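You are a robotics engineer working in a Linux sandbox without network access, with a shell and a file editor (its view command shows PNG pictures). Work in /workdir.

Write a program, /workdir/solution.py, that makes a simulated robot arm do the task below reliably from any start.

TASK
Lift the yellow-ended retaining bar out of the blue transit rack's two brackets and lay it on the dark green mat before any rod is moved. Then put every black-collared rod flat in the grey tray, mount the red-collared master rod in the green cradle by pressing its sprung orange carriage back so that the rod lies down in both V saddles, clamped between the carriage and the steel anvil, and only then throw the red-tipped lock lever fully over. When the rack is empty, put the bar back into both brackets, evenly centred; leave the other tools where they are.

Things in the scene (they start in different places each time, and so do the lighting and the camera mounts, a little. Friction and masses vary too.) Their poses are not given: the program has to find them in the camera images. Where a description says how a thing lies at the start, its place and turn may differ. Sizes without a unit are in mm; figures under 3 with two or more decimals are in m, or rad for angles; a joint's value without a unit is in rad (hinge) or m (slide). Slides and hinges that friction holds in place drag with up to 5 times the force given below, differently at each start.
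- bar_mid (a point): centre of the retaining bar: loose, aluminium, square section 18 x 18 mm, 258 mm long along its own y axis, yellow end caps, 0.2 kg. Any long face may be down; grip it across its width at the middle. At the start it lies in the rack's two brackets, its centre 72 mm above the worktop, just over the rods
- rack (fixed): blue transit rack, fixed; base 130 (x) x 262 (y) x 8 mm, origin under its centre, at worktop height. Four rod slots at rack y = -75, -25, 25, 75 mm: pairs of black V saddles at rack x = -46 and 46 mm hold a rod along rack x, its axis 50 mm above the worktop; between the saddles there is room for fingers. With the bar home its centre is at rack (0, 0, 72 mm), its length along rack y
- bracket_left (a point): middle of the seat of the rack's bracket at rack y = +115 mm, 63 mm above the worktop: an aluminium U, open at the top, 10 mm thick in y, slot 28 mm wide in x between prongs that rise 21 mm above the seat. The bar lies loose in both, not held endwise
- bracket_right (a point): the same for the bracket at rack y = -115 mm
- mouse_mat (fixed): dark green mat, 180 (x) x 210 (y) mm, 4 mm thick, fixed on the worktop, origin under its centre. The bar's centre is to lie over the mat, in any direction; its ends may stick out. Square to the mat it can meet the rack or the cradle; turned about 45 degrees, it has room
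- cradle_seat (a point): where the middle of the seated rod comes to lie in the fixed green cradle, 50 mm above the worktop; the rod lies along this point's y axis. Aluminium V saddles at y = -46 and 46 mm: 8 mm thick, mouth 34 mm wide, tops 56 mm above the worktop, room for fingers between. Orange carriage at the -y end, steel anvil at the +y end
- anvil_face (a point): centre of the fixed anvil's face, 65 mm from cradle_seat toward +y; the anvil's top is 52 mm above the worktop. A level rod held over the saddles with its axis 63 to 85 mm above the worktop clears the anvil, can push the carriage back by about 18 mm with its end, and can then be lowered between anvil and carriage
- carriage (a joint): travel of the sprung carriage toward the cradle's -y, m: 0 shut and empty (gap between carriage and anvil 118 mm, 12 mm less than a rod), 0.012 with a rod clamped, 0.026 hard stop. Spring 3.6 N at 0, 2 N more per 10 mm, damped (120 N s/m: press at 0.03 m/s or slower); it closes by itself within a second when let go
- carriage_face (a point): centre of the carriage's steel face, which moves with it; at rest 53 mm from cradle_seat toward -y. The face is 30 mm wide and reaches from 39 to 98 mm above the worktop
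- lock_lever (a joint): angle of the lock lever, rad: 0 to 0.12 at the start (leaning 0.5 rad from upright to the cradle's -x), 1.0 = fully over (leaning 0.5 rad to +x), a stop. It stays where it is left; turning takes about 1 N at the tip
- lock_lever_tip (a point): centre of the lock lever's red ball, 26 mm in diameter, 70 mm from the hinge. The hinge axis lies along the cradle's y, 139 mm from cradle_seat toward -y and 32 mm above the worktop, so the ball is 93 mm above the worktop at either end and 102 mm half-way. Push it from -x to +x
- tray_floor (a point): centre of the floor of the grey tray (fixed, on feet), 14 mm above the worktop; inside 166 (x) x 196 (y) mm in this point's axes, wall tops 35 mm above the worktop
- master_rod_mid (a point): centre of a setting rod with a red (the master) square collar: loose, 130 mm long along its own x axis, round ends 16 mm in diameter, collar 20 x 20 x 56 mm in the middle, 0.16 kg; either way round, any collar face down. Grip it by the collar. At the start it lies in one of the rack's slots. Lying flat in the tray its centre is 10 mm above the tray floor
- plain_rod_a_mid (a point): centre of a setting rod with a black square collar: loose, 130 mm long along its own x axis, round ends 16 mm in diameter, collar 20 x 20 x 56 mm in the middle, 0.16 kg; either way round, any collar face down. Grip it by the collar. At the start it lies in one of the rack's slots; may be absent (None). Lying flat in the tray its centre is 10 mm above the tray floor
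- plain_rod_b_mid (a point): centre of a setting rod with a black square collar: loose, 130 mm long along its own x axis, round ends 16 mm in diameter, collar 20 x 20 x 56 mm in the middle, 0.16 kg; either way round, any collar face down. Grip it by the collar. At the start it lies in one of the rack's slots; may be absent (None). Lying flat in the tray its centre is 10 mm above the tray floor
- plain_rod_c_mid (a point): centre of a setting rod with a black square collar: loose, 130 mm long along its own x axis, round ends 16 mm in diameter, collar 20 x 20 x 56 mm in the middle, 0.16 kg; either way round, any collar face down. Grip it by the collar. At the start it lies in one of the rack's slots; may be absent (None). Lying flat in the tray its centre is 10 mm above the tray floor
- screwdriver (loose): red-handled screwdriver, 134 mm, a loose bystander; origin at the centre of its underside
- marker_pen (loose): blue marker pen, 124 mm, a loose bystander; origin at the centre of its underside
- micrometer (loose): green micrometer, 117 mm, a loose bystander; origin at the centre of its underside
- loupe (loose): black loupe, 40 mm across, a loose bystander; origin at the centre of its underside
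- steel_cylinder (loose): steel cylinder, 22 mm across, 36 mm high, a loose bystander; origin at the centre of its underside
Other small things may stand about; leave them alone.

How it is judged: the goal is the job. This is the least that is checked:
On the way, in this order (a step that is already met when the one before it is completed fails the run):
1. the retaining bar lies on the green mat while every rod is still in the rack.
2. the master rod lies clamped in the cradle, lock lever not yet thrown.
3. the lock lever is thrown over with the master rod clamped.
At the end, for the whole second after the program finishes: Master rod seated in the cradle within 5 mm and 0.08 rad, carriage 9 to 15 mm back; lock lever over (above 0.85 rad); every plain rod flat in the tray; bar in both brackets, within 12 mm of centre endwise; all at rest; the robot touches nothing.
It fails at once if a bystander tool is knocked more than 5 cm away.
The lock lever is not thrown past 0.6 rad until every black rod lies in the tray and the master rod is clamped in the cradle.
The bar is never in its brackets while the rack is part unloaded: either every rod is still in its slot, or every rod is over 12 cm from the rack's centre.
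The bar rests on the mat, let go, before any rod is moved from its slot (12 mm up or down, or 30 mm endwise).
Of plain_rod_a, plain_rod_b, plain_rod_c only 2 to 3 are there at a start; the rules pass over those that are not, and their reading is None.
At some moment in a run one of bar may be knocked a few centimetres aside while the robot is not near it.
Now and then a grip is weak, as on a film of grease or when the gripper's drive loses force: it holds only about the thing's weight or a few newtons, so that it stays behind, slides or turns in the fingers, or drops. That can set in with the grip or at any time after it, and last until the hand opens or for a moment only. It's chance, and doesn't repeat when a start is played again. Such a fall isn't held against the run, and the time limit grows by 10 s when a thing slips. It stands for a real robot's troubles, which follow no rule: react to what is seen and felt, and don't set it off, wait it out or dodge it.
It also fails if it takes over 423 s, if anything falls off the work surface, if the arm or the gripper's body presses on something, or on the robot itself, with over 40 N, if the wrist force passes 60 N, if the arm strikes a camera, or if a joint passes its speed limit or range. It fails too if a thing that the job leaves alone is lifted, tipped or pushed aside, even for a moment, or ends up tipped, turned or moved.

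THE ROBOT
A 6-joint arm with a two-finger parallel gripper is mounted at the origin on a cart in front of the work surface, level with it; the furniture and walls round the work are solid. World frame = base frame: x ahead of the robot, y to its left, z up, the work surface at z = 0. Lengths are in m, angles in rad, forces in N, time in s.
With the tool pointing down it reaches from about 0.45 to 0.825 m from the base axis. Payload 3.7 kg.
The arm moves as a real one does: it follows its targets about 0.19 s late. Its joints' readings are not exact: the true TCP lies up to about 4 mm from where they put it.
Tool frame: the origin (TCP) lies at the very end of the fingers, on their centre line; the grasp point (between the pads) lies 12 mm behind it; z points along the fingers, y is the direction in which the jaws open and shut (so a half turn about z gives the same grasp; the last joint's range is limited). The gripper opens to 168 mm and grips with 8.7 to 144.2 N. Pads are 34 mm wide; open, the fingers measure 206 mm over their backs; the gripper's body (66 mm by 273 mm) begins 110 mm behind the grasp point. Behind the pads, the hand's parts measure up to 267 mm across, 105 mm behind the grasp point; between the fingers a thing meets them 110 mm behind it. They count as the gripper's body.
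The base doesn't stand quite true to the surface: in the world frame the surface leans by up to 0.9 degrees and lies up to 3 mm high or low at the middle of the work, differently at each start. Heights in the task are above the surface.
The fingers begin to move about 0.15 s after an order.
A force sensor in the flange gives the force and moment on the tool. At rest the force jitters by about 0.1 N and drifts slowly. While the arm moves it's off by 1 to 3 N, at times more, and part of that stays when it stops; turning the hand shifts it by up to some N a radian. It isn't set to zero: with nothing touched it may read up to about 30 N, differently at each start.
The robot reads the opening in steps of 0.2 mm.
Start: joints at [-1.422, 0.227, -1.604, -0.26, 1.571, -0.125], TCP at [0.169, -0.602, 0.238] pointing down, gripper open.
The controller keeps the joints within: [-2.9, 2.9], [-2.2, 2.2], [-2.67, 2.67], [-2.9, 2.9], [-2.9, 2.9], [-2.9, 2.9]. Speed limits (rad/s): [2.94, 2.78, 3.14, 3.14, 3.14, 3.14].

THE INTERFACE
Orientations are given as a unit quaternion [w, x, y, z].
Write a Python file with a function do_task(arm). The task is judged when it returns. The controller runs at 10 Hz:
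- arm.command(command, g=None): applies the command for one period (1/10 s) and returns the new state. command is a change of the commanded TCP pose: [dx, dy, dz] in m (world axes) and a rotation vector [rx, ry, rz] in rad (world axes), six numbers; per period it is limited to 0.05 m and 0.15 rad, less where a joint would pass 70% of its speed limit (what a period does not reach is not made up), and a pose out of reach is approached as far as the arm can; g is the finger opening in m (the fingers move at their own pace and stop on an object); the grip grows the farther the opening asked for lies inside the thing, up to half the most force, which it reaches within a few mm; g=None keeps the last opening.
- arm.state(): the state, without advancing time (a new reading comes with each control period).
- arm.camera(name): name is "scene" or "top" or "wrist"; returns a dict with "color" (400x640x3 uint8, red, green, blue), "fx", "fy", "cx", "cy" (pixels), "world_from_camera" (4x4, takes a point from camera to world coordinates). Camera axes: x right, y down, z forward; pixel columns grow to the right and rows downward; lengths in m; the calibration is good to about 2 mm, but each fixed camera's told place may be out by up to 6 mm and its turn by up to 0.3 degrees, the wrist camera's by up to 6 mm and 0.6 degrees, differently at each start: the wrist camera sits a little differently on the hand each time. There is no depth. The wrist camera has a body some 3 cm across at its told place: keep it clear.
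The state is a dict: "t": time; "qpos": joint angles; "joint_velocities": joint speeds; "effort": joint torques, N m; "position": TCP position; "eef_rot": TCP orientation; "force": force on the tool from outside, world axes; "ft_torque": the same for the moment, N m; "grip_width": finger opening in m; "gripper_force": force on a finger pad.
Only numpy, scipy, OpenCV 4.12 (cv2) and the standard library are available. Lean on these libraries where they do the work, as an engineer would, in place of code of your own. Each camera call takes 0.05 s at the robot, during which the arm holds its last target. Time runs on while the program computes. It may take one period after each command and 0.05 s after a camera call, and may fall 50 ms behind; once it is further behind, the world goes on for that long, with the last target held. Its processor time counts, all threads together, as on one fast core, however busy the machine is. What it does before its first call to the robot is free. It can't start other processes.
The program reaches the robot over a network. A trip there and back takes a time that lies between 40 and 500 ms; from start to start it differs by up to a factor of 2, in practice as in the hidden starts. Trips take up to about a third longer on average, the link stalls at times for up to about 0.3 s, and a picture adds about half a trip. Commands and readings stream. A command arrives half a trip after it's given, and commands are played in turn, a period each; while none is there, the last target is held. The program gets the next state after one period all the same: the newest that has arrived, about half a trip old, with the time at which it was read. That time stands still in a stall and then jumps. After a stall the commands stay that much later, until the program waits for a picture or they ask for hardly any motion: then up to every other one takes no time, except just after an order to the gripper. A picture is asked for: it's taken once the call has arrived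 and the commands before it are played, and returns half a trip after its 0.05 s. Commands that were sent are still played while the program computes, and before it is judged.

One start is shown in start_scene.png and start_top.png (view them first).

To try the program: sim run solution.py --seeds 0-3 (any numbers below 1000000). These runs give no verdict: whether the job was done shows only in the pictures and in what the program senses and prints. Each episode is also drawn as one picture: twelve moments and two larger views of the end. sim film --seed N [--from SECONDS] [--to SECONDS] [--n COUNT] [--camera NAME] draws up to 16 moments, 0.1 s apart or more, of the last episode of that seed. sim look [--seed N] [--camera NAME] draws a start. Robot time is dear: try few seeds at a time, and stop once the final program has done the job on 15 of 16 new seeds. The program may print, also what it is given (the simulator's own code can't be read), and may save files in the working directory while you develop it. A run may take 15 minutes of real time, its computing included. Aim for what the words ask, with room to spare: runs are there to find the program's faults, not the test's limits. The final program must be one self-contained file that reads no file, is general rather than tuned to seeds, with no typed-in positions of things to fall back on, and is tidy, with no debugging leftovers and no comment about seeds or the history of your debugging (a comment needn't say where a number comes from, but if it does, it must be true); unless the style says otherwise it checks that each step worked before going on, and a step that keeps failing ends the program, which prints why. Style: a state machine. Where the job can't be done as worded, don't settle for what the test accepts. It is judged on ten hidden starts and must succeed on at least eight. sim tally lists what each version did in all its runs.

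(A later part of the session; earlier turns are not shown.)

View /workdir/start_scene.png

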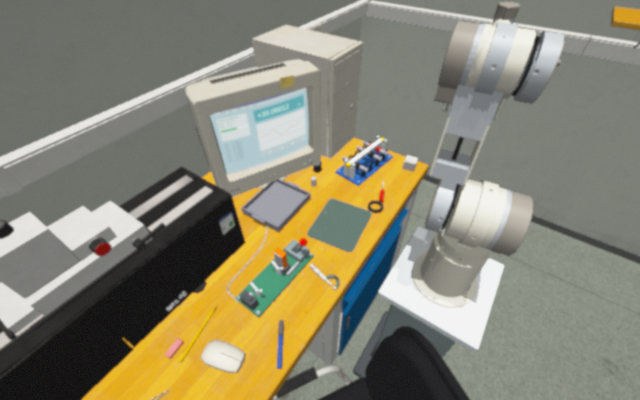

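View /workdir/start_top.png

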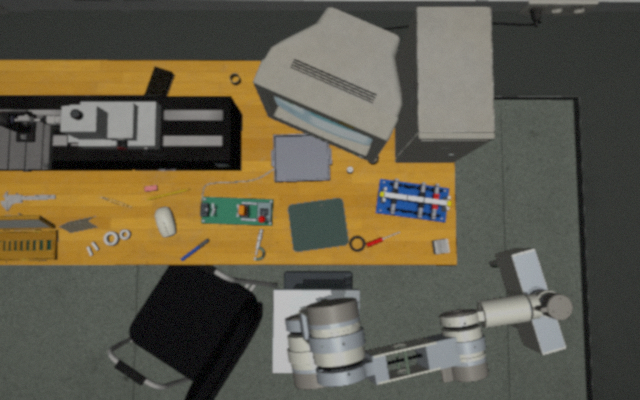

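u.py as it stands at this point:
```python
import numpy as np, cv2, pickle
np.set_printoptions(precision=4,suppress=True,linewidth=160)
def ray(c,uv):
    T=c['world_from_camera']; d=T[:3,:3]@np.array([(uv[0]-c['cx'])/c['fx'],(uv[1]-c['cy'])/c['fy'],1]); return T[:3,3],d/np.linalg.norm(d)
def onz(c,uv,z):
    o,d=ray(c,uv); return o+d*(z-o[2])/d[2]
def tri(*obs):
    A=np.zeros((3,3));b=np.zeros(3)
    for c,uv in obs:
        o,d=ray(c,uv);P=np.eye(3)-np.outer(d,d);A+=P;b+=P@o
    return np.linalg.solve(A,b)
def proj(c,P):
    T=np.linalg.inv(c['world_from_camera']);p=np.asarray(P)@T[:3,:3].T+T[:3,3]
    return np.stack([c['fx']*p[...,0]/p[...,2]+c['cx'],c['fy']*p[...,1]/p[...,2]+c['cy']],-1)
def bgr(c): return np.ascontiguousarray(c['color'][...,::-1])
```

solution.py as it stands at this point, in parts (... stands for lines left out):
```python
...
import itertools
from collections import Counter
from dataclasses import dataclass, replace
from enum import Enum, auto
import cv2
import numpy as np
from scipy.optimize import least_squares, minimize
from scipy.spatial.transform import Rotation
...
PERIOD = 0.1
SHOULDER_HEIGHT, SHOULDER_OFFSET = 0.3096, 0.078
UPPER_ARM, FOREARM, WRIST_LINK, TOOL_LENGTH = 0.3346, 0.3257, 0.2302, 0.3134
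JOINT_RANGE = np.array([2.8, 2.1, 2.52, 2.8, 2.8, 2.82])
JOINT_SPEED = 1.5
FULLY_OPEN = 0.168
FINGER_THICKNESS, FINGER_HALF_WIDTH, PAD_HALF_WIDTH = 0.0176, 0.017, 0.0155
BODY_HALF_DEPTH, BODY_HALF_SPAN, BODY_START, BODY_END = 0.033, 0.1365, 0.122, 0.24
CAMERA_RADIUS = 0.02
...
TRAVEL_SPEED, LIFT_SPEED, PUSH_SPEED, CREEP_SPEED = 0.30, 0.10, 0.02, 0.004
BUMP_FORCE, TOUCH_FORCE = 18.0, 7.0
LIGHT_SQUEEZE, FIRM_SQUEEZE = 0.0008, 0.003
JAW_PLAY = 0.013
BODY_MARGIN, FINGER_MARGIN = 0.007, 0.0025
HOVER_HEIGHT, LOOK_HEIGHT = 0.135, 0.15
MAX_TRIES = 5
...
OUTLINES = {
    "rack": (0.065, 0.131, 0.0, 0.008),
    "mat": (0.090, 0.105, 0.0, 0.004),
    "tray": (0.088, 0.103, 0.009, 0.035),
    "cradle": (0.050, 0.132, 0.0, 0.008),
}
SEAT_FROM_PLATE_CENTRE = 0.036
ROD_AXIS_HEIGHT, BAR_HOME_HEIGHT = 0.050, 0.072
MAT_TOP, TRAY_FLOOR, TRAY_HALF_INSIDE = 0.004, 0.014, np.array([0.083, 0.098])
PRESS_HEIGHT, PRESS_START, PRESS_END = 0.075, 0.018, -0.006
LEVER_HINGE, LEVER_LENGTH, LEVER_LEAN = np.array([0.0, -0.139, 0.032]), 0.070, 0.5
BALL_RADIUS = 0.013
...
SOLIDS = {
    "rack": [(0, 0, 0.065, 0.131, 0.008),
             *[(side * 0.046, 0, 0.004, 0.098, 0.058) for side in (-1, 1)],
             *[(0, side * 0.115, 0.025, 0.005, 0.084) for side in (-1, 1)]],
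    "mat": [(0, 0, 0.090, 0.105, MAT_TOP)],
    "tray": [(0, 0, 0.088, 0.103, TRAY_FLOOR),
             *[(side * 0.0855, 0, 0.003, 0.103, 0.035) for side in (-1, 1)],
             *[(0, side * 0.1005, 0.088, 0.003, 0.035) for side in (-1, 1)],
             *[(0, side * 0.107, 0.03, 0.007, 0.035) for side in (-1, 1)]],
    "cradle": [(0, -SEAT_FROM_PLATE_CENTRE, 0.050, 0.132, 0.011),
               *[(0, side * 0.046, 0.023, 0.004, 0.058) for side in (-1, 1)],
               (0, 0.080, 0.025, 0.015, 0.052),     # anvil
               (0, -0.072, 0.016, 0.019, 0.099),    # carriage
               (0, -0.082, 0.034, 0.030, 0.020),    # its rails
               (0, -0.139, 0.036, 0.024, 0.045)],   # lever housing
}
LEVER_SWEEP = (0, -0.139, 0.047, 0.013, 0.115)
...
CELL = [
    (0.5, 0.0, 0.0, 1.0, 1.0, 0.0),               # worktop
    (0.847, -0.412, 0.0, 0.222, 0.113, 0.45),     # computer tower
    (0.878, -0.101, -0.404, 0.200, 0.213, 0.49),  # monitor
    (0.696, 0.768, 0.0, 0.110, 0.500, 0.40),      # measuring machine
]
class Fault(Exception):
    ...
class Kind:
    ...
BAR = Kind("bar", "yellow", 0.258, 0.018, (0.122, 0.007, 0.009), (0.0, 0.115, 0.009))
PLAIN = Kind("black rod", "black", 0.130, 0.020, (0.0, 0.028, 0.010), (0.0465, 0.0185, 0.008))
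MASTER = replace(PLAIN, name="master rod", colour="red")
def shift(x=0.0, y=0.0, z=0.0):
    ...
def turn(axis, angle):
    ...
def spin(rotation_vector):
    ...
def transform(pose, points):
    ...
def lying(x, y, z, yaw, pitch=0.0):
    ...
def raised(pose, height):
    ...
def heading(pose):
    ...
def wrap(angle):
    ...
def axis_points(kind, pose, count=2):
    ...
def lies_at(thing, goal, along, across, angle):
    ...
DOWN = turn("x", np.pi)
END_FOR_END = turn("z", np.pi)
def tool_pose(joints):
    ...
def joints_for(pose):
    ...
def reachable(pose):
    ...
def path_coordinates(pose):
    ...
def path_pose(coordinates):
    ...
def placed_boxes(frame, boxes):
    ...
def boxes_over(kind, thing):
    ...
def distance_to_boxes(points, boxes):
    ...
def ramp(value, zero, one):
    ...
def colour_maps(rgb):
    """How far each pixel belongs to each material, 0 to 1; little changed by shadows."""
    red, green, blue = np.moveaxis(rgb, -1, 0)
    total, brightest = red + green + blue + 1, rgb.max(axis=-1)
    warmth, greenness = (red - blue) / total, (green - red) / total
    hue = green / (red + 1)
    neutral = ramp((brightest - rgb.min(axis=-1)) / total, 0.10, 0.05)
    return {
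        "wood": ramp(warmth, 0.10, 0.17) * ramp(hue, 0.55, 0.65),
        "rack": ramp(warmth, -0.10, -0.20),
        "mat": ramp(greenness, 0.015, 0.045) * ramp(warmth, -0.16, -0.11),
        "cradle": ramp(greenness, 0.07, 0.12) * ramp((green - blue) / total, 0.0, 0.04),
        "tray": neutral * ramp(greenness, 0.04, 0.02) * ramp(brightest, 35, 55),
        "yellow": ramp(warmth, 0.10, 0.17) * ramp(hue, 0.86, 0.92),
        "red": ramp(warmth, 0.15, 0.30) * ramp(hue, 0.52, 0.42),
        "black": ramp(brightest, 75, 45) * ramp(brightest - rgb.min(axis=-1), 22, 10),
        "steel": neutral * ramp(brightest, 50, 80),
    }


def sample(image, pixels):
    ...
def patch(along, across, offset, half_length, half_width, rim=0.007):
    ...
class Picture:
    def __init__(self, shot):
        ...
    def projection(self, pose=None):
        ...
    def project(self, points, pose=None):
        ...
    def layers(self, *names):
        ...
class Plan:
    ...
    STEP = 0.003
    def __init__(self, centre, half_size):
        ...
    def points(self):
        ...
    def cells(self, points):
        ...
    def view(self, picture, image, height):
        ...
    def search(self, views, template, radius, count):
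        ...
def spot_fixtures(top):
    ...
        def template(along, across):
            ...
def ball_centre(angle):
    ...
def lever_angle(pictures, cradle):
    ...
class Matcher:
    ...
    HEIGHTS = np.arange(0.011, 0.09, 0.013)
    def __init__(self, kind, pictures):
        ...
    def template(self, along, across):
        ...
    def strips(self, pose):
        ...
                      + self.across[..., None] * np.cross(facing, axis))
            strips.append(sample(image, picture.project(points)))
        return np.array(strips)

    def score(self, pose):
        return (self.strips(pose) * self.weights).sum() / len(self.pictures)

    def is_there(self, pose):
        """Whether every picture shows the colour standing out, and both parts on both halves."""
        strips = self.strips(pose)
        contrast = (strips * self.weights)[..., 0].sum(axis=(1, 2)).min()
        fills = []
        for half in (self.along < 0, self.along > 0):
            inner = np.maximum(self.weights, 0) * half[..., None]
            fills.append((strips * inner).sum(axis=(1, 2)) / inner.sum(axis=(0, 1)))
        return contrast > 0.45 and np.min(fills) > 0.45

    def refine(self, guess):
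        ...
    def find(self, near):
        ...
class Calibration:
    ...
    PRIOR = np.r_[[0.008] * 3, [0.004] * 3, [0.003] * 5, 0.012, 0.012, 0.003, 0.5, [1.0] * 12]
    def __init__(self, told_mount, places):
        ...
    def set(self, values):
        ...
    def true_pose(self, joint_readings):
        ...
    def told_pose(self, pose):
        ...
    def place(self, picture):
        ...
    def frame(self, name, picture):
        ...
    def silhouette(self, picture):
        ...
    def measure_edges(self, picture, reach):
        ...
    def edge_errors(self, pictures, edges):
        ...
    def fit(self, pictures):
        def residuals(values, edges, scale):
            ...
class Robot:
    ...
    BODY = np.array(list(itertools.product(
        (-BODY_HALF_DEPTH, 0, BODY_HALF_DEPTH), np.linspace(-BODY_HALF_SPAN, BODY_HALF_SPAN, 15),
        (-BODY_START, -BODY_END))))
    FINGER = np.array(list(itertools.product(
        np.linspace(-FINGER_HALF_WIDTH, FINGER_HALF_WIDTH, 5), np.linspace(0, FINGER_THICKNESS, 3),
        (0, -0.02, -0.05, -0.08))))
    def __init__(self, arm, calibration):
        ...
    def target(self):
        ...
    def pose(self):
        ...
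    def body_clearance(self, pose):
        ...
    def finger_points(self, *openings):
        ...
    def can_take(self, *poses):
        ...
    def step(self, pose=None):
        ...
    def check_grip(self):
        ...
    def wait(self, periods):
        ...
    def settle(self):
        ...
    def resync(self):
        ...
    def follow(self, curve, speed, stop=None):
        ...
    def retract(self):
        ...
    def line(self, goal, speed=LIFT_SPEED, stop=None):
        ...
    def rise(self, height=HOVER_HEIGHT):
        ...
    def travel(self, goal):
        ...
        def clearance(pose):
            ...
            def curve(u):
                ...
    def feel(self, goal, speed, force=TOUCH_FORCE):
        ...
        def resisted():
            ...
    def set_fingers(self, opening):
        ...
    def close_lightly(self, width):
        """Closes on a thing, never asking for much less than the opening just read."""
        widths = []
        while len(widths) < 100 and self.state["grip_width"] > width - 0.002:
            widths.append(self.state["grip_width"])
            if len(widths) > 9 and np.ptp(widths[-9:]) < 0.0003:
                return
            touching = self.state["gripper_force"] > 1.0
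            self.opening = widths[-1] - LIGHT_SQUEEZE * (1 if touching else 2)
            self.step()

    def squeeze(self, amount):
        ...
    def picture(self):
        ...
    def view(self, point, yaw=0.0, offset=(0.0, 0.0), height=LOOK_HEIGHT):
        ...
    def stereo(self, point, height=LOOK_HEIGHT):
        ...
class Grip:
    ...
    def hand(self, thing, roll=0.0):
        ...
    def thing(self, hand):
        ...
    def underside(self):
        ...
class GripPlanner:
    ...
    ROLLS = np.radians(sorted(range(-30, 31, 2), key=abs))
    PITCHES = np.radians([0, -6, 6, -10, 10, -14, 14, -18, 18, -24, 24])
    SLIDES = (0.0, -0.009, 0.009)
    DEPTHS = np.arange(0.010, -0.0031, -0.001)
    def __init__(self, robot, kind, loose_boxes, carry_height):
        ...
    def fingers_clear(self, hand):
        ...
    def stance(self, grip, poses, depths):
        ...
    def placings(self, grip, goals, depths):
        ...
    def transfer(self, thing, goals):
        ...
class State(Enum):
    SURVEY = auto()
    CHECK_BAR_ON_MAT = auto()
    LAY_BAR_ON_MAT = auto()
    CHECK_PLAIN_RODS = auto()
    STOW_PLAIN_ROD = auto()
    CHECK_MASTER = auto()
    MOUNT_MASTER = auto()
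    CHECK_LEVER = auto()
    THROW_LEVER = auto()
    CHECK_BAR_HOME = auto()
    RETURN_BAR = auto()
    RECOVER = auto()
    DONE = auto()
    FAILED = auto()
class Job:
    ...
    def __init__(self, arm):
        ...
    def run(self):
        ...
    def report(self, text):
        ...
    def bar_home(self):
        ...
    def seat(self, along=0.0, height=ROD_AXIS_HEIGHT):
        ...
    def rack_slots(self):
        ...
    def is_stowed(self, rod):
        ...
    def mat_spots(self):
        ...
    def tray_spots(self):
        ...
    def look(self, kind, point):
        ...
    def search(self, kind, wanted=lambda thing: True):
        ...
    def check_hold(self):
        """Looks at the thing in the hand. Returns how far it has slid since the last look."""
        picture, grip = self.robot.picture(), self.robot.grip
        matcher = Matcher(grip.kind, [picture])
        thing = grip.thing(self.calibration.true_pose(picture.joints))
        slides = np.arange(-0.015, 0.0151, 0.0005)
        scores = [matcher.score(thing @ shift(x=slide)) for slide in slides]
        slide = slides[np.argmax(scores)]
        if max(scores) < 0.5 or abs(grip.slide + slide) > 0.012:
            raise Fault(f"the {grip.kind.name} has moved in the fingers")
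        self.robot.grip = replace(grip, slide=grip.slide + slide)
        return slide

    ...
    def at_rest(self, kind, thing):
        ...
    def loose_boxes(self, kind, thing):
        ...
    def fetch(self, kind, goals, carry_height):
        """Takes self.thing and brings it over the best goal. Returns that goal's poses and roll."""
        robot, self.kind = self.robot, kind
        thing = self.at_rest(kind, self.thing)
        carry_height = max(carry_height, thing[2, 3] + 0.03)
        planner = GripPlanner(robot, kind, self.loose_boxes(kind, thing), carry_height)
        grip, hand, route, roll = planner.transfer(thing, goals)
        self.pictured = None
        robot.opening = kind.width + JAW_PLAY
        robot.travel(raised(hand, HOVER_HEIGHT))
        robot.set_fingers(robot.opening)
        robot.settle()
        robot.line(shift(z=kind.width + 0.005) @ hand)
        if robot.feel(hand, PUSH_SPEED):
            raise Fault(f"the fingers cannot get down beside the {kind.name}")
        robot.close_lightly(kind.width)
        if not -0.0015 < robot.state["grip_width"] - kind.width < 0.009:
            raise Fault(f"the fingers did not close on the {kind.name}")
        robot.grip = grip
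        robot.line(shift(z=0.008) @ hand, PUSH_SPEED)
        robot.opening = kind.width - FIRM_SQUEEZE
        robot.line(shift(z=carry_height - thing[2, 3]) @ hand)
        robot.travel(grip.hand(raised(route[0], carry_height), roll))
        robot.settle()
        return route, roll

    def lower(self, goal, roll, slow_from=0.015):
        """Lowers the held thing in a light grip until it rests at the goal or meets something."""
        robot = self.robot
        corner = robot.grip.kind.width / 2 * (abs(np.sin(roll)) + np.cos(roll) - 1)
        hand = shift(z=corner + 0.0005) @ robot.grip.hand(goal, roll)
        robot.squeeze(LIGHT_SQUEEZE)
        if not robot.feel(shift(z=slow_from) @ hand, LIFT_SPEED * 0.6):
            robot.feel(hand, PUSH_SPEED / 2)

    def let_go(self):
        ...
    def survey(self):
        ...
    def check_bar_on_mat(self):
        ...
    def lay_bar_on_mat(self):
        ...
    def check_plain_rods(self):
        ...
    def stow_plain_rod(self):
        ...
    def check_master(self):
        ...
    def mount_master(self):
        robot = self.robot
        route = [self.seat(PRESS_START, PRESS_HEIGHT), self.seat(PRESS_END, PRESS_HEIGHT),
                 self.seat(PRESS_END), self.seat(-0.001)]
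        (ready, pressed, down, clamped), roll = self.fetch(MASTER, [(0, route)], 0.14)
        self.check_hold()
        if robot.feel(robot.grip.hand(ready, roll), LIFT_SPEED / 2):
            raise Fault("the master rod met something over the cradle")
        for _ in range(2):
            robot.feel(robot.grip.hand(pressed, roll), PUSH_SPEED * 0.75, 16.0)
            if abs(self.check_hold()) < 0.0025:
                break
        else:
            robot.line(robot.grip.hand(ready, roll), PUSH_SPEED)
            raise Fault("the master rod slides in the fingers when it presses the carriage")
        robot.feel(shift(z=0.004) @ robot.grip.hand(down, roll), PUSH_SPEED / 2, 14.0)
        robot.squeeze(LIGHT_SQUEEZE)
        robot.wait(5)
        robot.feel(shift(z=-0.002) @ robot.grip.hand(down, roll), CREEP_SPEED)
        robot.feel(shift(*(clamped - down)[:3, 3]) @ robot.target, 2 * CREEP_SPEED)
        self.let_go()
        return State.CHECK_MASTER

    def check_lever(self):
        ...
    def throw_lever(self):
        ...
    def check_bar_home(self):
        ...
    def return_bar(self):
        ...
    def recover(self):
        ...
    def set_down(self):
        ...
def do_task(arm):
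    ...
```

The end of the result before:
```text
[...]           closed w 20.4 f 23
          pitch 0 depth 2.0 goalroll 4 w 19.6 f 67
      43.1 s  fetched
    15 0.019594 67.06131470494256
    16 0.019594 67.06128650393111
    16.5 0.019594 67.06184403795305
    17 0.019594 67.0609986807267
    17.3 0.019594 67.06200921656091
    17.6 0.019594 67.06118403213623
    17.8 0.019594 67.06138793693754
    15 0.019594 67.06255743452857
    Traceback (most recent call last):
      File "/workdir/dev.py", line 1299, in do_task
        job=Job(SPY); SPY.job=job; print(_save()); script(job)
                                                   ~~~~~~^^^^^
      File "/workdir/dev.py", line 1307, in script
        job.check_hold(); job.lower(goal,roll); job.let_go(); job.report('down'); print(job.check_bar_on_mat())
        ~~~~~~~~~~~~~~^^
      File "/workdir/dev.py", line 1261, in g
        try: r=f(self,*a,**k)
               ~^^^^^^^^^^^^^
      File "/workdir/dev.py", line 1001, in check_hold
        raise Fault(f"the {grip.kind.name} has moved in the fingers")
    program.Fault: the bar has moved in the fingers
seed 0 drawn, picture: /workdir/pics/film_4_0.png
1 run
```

```bash
cd /workdir; wc -l solution.py; cat >> u.py <<'E'
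import glob
def load(n):
    d=pickle.load(open(f'd/r_{n}.pkl','rb'));d['shots']=[pickle.load(open(f'd/r_{n}_{i:03d}.pic','rb')) for i in range(d['n'])];return d
def show(d,t0,t1,every=1):
    for l in [l for l in d['log'] if t0<=l['t']<=t1][::every]:
        print(f"{l['t']:.2f}",l['tag'][-32:],np.round(l['true'][:3,3]*1e3,1),np.round((l['target']-l['true'])[:3,3]*1e3,1),np.round(l['force'],1),f"g {l['g']*1e3:.1f} w {l['grip_width']*1e3:.1f} f {l['gripper_force']:.1f}")
def sheet(d,idx,n=3,f=1):
    w=[cv2.putText(cv2.resize(bgr(d['shots'][i]),None,fx=f,fy=f,interpolation=cv2.INTER_CUBIC),f"{i} {d['shots'][i]['t']:.0f}",(5,20),0,.6,(255,0,255),2) for i in idx]
    w+=[w[0]*0]*(-len(w)%n);cv2.imwrite('m.png',np.vstack([np.hstack(w[k:k+n]) for k in range(0,len(w),n)]))
E
python3 -c "
from u import *
d=load('21dbf');show(d,31,40);sheet(d,range(2,d['n']))"; sim film --seed 0 --from 33 --to 39 --n 12 --camera wrist
```

View /workdir/m.png

```text
1241 solution.py
31.12 /fetch/settle [ 507.1 -329.6  137.3] [ 9.   3.8 -2.3] [  1.1  -4.2 -22. ] g 31.0 w 31.0 f 0.0
31.22 /fetch/settle [ 511.8 -327.2  134.9] [4.3 1.3 0.1] [  1.3  -4.2 -22.2] g 31.0 w 31.0 f 0.0
31.32 /fetch/settle [ 513.9 -326.4  134.3] [2.2 0.5 0.7] [  1.3  -4.  -21.9] g 31.0 w 31.0 f 0.0
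31.42 /fetch/settle [ 515.  -326.3  134.7] [1.1 0.4 0.3] [  1.1  -4.1 -21.7] g 31.0 w 31.0 f 0.0
31.52 /fetch/settle [ 515.6 -326.3  135.2] [ 0.5  0.4 -0.2] [  0.7  -4.1 -21.5] g 31.0 w 31.0 f 0.0
31.62 /fetch/line [ 515.8 -326.2  135.3] [ 0.3  0.3 -0.3] [  0.6  -4.4 -21.4] g 31.0 w 31.0 f 0.0
31.72 /fetch/line [ 515.9 -326.1  135.2] [ 0.2  0.2 -2.5] [  0.9  -4.  -21.5] g 31.0 w 31.0 f 0.0
31.82 /fetch/line [ 516.  -326.   135.1] [ 0.1  0.1 -8.4] [  0.9  -4.2 -21.2] g 31.0 w 31.0 f 0.0
31.82 /fetch/line [ 516.  -325.9  135. ] [  0.    0.1 -16.5] [  0.9  -4.2 -21.2] g 31.0 w 31.0 f 0.0
31.98 /fetch/line [ 516.  -325.9  135. ] [  0.    0.1 -25.5] [  0.7  -4.1 -21.2] g 31.0 w 31.0 f 0.0
32.12 /fetch/line [ 516.5 -326.3  135. ] [ -0.4   0.4 -33.6] [  1.   -4.4 -21.3] g 31.0 w 31.0 f 0.0
32.21 /fetch/line [ 516.8 -326.6  131.4] [ -0.8   0.7 -36. ] [  0.6  -3.7 -21.6] g 31.0 w 31.0 f 0.0
32.28 /fetch/feel/line [ 516.2 -326.   127.6] [ -0.1   0.1 -34.5] [  1.3  -3.7 -20.4] g 31.0 w 31.0 f 0.0
32.40 /fetch/feel/line [ 516.5 -326.3  125.3] [ -0.4   0.4 -34.1] [  1.4  -3.4 -21.2] g 31.0 w 31.0 f 0.0
32.50 /fetch/feel/line [ 516.6 -326.4  118.1] [ -0.5   0.5 -28.8] [  0.9  -3.3 -21.4] g 31.0 w 31.0 f 0.0
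32.62 /fetch/feel/line [ 516.2 -325.9  109.1] [ -0.1   0.  -21.8] [  0.7  -4.8 -21.5] g 31.0 w 31.0 f 0.0
32.71 /fetch/feel/line [ 515.7 -325.5   99.9] [  0.4  -0.4 -14.5] [  0.9  -3.4 -21.7] g 31.0 w 31.0 f 0.0
32.82 /fetch/feel/line [ 515.6 -325.4   95.4] [  0.4  -0.5 -11.9] [  0.4  -4.1 -20.8] g 31.0 w 31.0 f 0.0
32.90 /fetch/feel/line [ 516.  -325.8   93.1] [  0.1  -0.1 -11.5] [  0.2  -4.  -20.7] g 31.0 w 31.0 f 0.0
33.00 /fetch/feel/line [ 516.3 -326.    91.9] [ -0.2   0.1 -12.3] [  0.8  -3.9 -20.3] g 31.0 w 31.0 f 0.0
33.11 /fetch/feel/line [ 516.4 -326.1   90.1] [ -0.3   0.2 -12.3] [  1.   -3.7 -20.7] g 31.0 w 31.0 f 0.0
33.22 /fetch/feel/line [ 516.3 -326.    87.7] [ -0.2   0.1 -11.9] [  1.7  -4.  -21.1] g 31.0 w 31.0 f 0.0
33.32 /fetch/feel/line [ 516.2 -325.9   85.4] [ -0.1   0.  -11.4] [  1.8  -4.1 -20.8] g 31.0 w 31.0 f 0.0
33.42 /fetch/feel/line [ 516.2 -325.9   83.3] [ -0.1   0.  -11.3] [  1.2  -4.1 -21.1] g 31.0 w 31.0 f 0.0
33.50 /fetch/feel [ 516.2 -325.9   81.4] [ -0.1   0.  -11.3] [  1.   -3.4 -21.3] g 31.0 w 31.0 f 0.0
33.58 /fetch/feel [ 516.2 -325.9   79.8] [-0.1 -0.  -9.7] [  0.6  -4.  -21.6] g 31.0 w 31.0 f 0.0
33.71 /fetch/feel [ 516.2 -325.9   78.1] [-0.1 -0.  -8.1] [  1.4  -4.  -21.4] g 31.0 w 31.0 f 0.0
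33.81 /fetch/feel [ 516.2 -325.9   75.7] [-0.1 -0.  -5.6] [  1.3  -4.  -20.8] g 31.0 w 31.0 f 0.0
33.87 /fetch/feel [ 516.2 -325.9   73.8] [-0.1 -0.  -3.7] [  0.7  -4.3 -20.4] g 31.0 w 31.0 f 0.0
33.98 /fetch/feel [ 516.1 -325.9   72.7] [-0.1 -0.  -2.6] [  0.9  -4.7 -22. ] g 31.0 w 31.0 f 0.0
34.08 /fetch/feel [ 516.  -325.7   70.8] [ 0.1 -0.2 -0.7] [  1.2  -4.3 -20.9] g 31.0 w 31.0 f 0.2
34.22 /fetch/close_lightly [ 516.1 -325.8   70.3] [ 0.  -0.1 -0.2] [  0.6  -4.4 -21.4] g 29.4 w 31.0 f 0.1
34.31 /fetch/close_lightly [ 516.2 -325.9   70.4] [-0.1  0.  -0.3] [  0.8  -4.3 -21.2] g 29.4 w 31.0 f 0.1
34.39 /fetch/close_lightly [ 516.2 -326.    70.4] [-0.2  0.1 -0.4] [  0.9  -4.6 -21.3] g 29.4 w 31.0 f 0.1
34.39 /fetch/close_lightly [ 516.2 -326.    70.4] [-0.1  0.1 -0.3] [  0.9  -4.6 -21.3] g 29.4 w 31.0 f 0.1
34.62 /fetch/close_lightly [ 516.2 -326.    70.4] [-0.1  0.1 -0.3] [  0.7  -4.6 -21.1] g 29.4 w 30.1 f 0.2
34.67 /fetch/close_lightly [ 516.1 -326.    70.2] [-0.   0.1 -0.1] [  0.7  -4.3 -20.3] g 28.5 w 29.7 f 0.3
34.77 /fetch/close_lightly [ 516.  -326.    70.1] [ 0.1  0.1 -0. ] [  0.3  -4.4 -20.5] g 28.1 w 29.5 f 0.4
34.85 /fetch/close_lightly [ 515.9 -326.    70. ] [0.1 0.1 0. ] [  0.4  -4.5 -20.5] g 27.9 w 29.5 f 0.4
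35.00 /fetch/close_lightly [ 515.9 -326.    70. ] [0.1 0.1 0. ] [  0.2  -4.5 -20.5] g 27.9 w 29.5 f 0.4
35.12 /fetch/close_lightly [ 515.9 -326.    70. ] [0.1 0.1 0.1] [  0.3  -4.6 -20.6] g 27.9 w 29.5 f 0.4
35.21 /fetch/close_lightly [ 515.9 -326.    70. ] [0.2 0.1 0.1] [  0.2  -4.3 -20.5] g 27.9 w 28.7 f 0.4
35.29 /fetch/close_lightly [ 515.9 -326.    70. ] [0.1 0.1 0.1] [  0.2  -4.4 -20.5] g 27.1 w 28.1 f 0.4
35.42 /fetch/close_lightly [ 515.9 -326.    70. ] [0.2 0.1 0.1] [  0.1  -4.4 -20.6] g 26.5 w 27.9 f 0.4
35.51 /fetch/close_lightly [ 515.9 -326.    70. ] [0.2 0.1 0.1] [  0.3  -4.4 -20.7] g 26.3 w 27.9 f 0.4
35.60 /fetch/close_lightly [ 515.9 -326.    70. ] [0.2 0.1 0.1] [  0.1  -4.5 -20.3] g 26.3 w 27.9 f 0.4
35.69 /fetch/close_lightly [ 515.9 -326.    70. ] [0.2 0.1 0.1] [  0.3  -4.6 -20.4] g 26.3 w 27.9 f 0.4
35.81 /fetch/close_lightly [ 515.9 -326.    70. ] [0.2 0.1 0.1] [  0.4  -4.4 -20.5] g 26.3 w 27.4 f 0.4
35.88 /fetch/close_lightly [ 515.9 -326.    70. ] [0.2 0.1 0.1] [  0.   -4.7 -20.6] g 25.8 w 26.8 f 0.4
36.02 /fetch/close_lightly [ 515.9 -326.    70. ] [0.2 0.1 0.1] [  0.1  -4.6 -20.7] g 25.2 w 26.4 f 0.4
36.12 /fetch/close_lightly [ 515.9 -326.    70. ] [0.2 0.1 0.1] [  0.3  -4.4 -20.4] g 24.8 w 26.4 f 0.4
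36.20 /fetch/close_lightly [ 515.9 -326.    70. ] [0.2 0.1 0.1] [  0.3  -4.7 -20.3] g 24.8 w 26.4 f 0.4
36.25 /fetch/close_lightly [ 515.9 -326.    70. ] [0.2 0.1 0.1] [  0.5  -4.5 -20.3] g 24.8 w 26.4 f 0.4
36.38 /fetch/close_lightly [ 515.9 -326.    70. ] [0.1 0.1 0.1] [  0.3  -4.4 -20.8] g 24.8 w 26.0 f 0.3
36.48 /fetch/close_lightly [ 515.9 -326.    70. ] [0.2 0.1 0.1] [  0.7  -4.4 -20.5] g 24.4 w 25.4 f 0.3
36.61 /fetch/close_lightly [ 515.9 -326.    70. ] [0.2 0.1 0.1] [  0.4  -4.3 -20.6] g 23.8 w 24.8 f 0.3
36.68 /fetch/close_lightly [ 515.9 -326.    70. ] [0.2 0.1 0.1] [  0.2  -4.4 -20.5] g 23.2 w 24.8 f 0.3
36.77 /fetch/close_lightly [ 515.9 -326.    70. ] [0.2 0.1 0.1] [  0.3  -4.6 -20.6] g 23.2 w 24.8 f 0.3
36.90 /fetch/close_lightly [ 515.9 -326.    70. ] [0.2 0.1 0.1] [  0.3  -4.4 -20.4] g 23.2 w 24.8 f 0.3
36.98 /fetch/close_lightly [ 515.9 -326.    70. ] [0.1 0.1 0.1] [  0.7  -4.2 -20.2] g 23.2 w 24.6 f 0.5
37.12 /fetch/close_lightly [ 515.9 -326.    70. ] [0.1 0.1 0.1] [  1.3  -4.5 -19.6] g 23.0 w 23.9 f 0.8
37.21 /fetch/close_lightly [ 516.  -325.9   70. ] [0.1 0.  0.1] [  1.8  -4.6 -19.3] g 22.3 w 23.3 f 0.8
37.29 /fetch/close_lightly [ 516.  -325.9   70.1] [ 0.  0. -0.] [  1.5  -4.6 -18.8] g 21.7 w 23.3 f 0.8
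37.42 /fetch/close_lightly [ 516.1 -325.9   70.1] [ 0.  0. -0.] [  1.5  -4.6 -18.9] g 21.7 w 23.3 f 0.8
37.51 /fetch/close_lightly [ 516.1 -325.9   70.1] [ 0.  0. -0.] [  1.6  -4.7 -19.1] g 21.7 w 23.3 f 0.8
37.60 /fetch/close_lightly [ 516.1 -325.9   70.1] [ 0.  0. -0.] [  1.4  -4.6 -19.2] g 21.7 w 23.1 f 0.8
37.72 /fetch/close_lightly [ 516.1 -325.9   70.1] [ 0.  0. -0.] [  1.3  -4.7 -19.3] g 21.5 w 22.3 f 0.7
37.82 /fetch/close_lightly [ 516.1 -325.9   70.1] [ 0.  0. -0.] [  1.5  -4.8 -19. ] g 20.7 w 21.7 f 0.7
37.90 /fetch/close_lightly [ 516.1 -325.9   70.1] [ 0.  0. -0.] [  1.4  -4.7 -18.6] g 20.1 w 21.7 f 0.8
37.98 /fetch/close_lightly [ 516.1 -325.9   70.1] [ 0.  0. -0.] [  1.7  -4.9 -18.6] g 20.1 w 21.7 f 0.8
38.09 /fetch/close_lightly [ 516.1 -325.9   70.1] [ 0.  0. -0.] [  1.8  -4.6 -18.8] g 20.1 w 21.7 f 0.8
38.22 /fetch/close_lightly [ 516.1 -325.9   70.1] [ 0.  0. -0.] [  1.8  -5.1 -19. ] g 20.1 w 21.5 f 0.7
38.32 /fetch/close_lightly [ 516.1 -325.9   70.1] [ 0.  0. -0.] [  1.7  -4.5 -18.4] g 19.9 w 21.0 f 5.4
38.40 /fetch/close_lightly [ 516.1 -325.9   70.1] [ 0.  0. -0.] [  0.7  -4.5 -17.4] g 20.2 w 20.6 f 15.1
38.45 /fetch/close_lightly [ 516.1 -325.9   70.1] [ 0.  0. -0.] [  0.6  -4.1 -17.6] g 19.8 w 20.6 f 15.8
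38.58 /fetch/close_lightly [ 516.1 -325.9   70.1] [ 0.  0. -0.] [  0.8  -4.3 -17.4] g 19.8 w 20.6 f 16.0
38.70 /fetch/close_lightly [ 516.1 -325.9   70.1] [ 0.  0. -0.] [  0.7  -4.3 -17.6] g 19.8 w 20.6 f 16.0
38.81 /fetch/close_lightly [ 516.1 -325.9   70.1] [ 0.  0. -0.] [  0.2  -4.1 -17.2] g 19.8 w 20.4 f 19.6
38.81 /fetch/close_lightly [ 516.1 -325.9   70.1] [ 0.  0. -0.] [  0.2  -4.1 -17.2] g 19.6 w 20.4 f 19.6
39.02 /fetch/close_lightly [ 516.1 -325.9   70.1] [ 0.  0. -0.] [  0.1  -4.1 -16.9] g 19.6 w 20.4 f 22.9
39.05 /fetch/close_lightly [ 516.1 -325.9   70.1] [ 0.  0. -0.] [  0.3  -4.1 -16.7] g 19.6 w 20.4 f 23.1
39.22 /fetch/close_lightly [ 516.1 -325.9   70.1] [ 0.  0. -0.] [ -0.  -4. -17.] g 19.6 w 20.4 f 23.2
39.29 /fetch/line [ 516.1 -325.9   70.1] [ 0.  0. -0.] [  0.1  -4.1 -17.1] g 19.6 w 20.4 f 23.2
39.41 /fetch/line [ 516.1 -325.9   70.1] [0.  0.  1.6] [  0.2  -4.  -17. ] g 19.6 w 20.2 f 27.1
39.48 /fetch/line [ 516.1 -325.9   70.1] [0.  0.  3.2] [  0.1  -3.8 -16.7] g 19.6 w 20.2 f 27.2
39.61 /fetch/line [ 516.1 -325.9   70.1] [0.  0.  4.8] [  0.3  -3.8 -16.7] g 19.6 w 20.2 f 27.2
39.72 /fetch/line [ 516.1 -325.9   70.1] [0.  0.  6.4] [  0.8  -4.6 -18.5] g 19.6 w 20.2 f 26.8
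39.82 /fetch/line [ 516.  -325.9   70.1] [0. 0. 8.] [  1.2  -4.1 -23.4] g 15.0 w 20.2 f 25.7
39.92 /fetch/line [ 515.7 -325.5   70.2] [ 0.4 -0.4 10.4] [  1.5  -3.8 -23.8] g 15.0 w 20.2 f 25.7
picture: /workdir/pics/part_0_0.png
```

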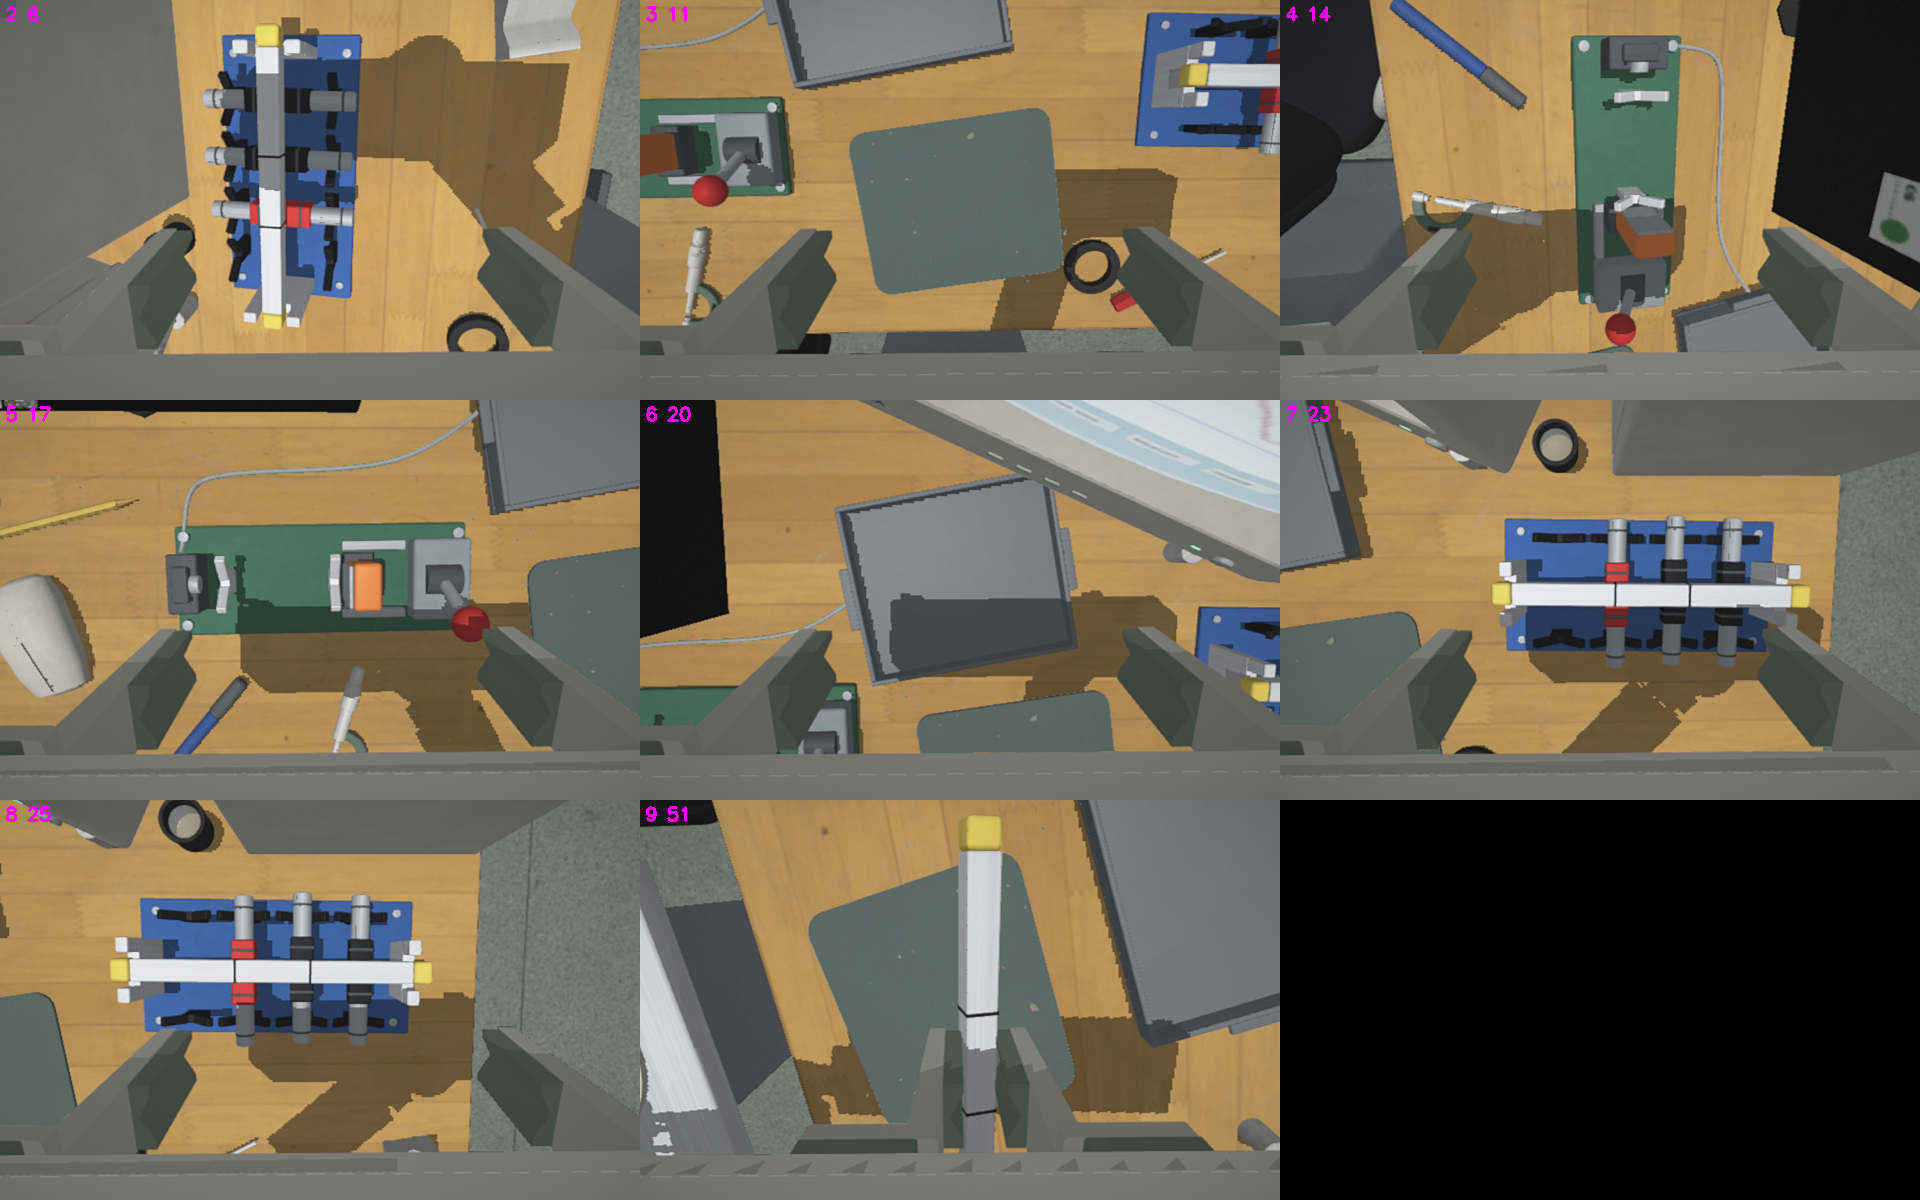

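```bash
cd /workdir; python3 - <<'E'
s=open('solution.py').read()
def rep(a,b):
    global s
    assert s.count(a)==1,(a,s.count(a)); s=s.replace(a,b)
rep('''        scores = [matcher.score(thing @ shift(x=slide)) for slide in slides]
''','''        scores = [matcher.front_contrast(thing @ shift(x=slide)) for slide in slides]
''')
rep('''    def is_there(self, pose):''','''    def front_contrast(self, pose):
        """How well the colour stands out on the front half, the half that shows in the hand."""
        return 2 * (self.strips(pose) * self.weights)[:, self.along > 0, 0].sum()

    def is_there(self, pose):''')
rep('''        "steel": neutral * ramp(brightest, 50, 80),''','''        "steel": neutral * ramp(greenness, 0.055, 0.03) * ramp(brightest, 50, 80),''')
rep('''        widths = []
        while len(widths) < 100''','''        widths = []
        self.set_fingers(width + 0.005)
        while len(widths) < 100''')
rep('''            if len(widths) > 9 and np.ptp(widths[-9:]) < 0.0003:
                return
            touching = self.state["gripper_force"] > 1.0
''','''            if self.state["gripper_force"] > 12 or len(widths) > 15 and np.ptp(widths[-15:]) < 0.0003:
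                return
            touching = self.state["gripper_force"] > 3.0
''')
rep('''        robot.opening = kind.width - FIRM_SQUEEZE
''','')
rep('''        robot.squeeze(LIGHT_SQUEEZE)
        if not robot.feel(shift(z=slow''','''        if not robot.feel(shift(z=slow''')
open('solution.py','w').write(s)
E
cat > touch.py <<'E'
def script(job):
    job.survey(); r=job.robot; job.step=State.CHECK_BAR_ON_MAT; job.check_bar_on_mat()
    job.lay_bar_on_mat(); print(job.check_bar_on_mat()); job.step=State.CHECK_PLAIN_RODS; job.report('x')
    print(job.check_plain_rods())
    (goal,),roll=job.fetch(PLAIN,job.tray_spots(),.112); job.report('fetched')
    r.line(shift(z=.004)@r.grip.hand(goal,roll)); print(r.opening)
    for g in (19,18.5,18,17.5,17,16,18,18.5,19,19.3,19.6,19.9):
        r.opening=g/1000; r.wait(10); print(g,r.state['grip_width'],r.state['gripper_force'])
    job.let_go(); job.report('down'); print(job.check_plain_rods())
E
cat solution.py hook.py touch.py > dev.py; sim run dev.py --seeds 6
```

```text
seed 6: ran (77.13 s, 11.22 s of it while the program computed)
  peaks (forces smoothed over 0.04 s; joint_speed as a share of its limit): {'wrist_N': 11.75, 'joint_speed': 0.45}
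  printed:
    d/r_68b4e
          cal [  3.2446   4.8773   3.0716  -2.8514  -1.1919   3.4985  -2.3288   4.3434   2.2153  -0.353    5.1692  -3.4897  -7.6007  -2.2328 200.7929] 
          [ 0.5162 -0.3697 -0.051   0.3921 -0.0064  0.136   0.6048  0.0651 -0.1421  0.4353  0.2722  0.0507]
          see bar rack (-1.5,35.0,71.3) yaw 90.1 pitch 0.3 score 1.36
          plan: hand yaw 87 tilt 16 slide 0.0 goal (422.1,-6.4,13.0) yaw 120.0 pitch 0.0
          closed w 19.8 f 23
          pitch 0 depth 1.0 goalroll 4 w 19.8 f 20
          lowered to 2.1 f 20
          see bar mat (26.0,-5.7,10.7) yaw -69.0 pitch 1.0 score 1.16
    State.CHECK_PLAIN_RODS
      59.5 s  x
          see black rod rack (-0.6,75.7,52.2) yaw -0.7 pitch -2.3 score 1.14
    State.STOW_PLAIN_ROD
    Traceback (most recent call last):
      File "/workdir/dev.py", line 1302, in do_task
        job=Job(SPY); SPY.job=job; print(_save()); script(job)
                                                   ~~~~~~^^^^^
      File "/workdir/dev.py", line 1309, in script
        (goal,),roll=job.fetch(PLAIN,job.tray_spots(),.112); job.report('fetched')
                     ~~~~~~~~~^^^^^^^^^^^^^^^^^^^^^^^^^^^^^
      File "/workdir/dev.py", line 1264, in g
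        try: r=f(self,*a,**k)
               ~^^^^^^^^^^^^^
      File "/workdir/dev.py", line 1042, in fetch
        grip, hand, route, roll = planner.transfer(thing, goals)
                                  ~~~~~~~~~~~~~~~~^^^^^^^^^^^^^^
      File "/workdir/dev.py", line 1264, in g
        try: r=f(self,*a,**k)
               ~^^^^^^^^^^^^^
      File "/workdir/dev.py", line 858, in transfer
        raise Fault(f"the hand has no room to move the {self.kind.name} from where it lies")
    program.Fault: the hand has no room to move the black rod from where it lies
seed 6 drawn, picture: /workdir/pics/film_5_6.png
1 run
```

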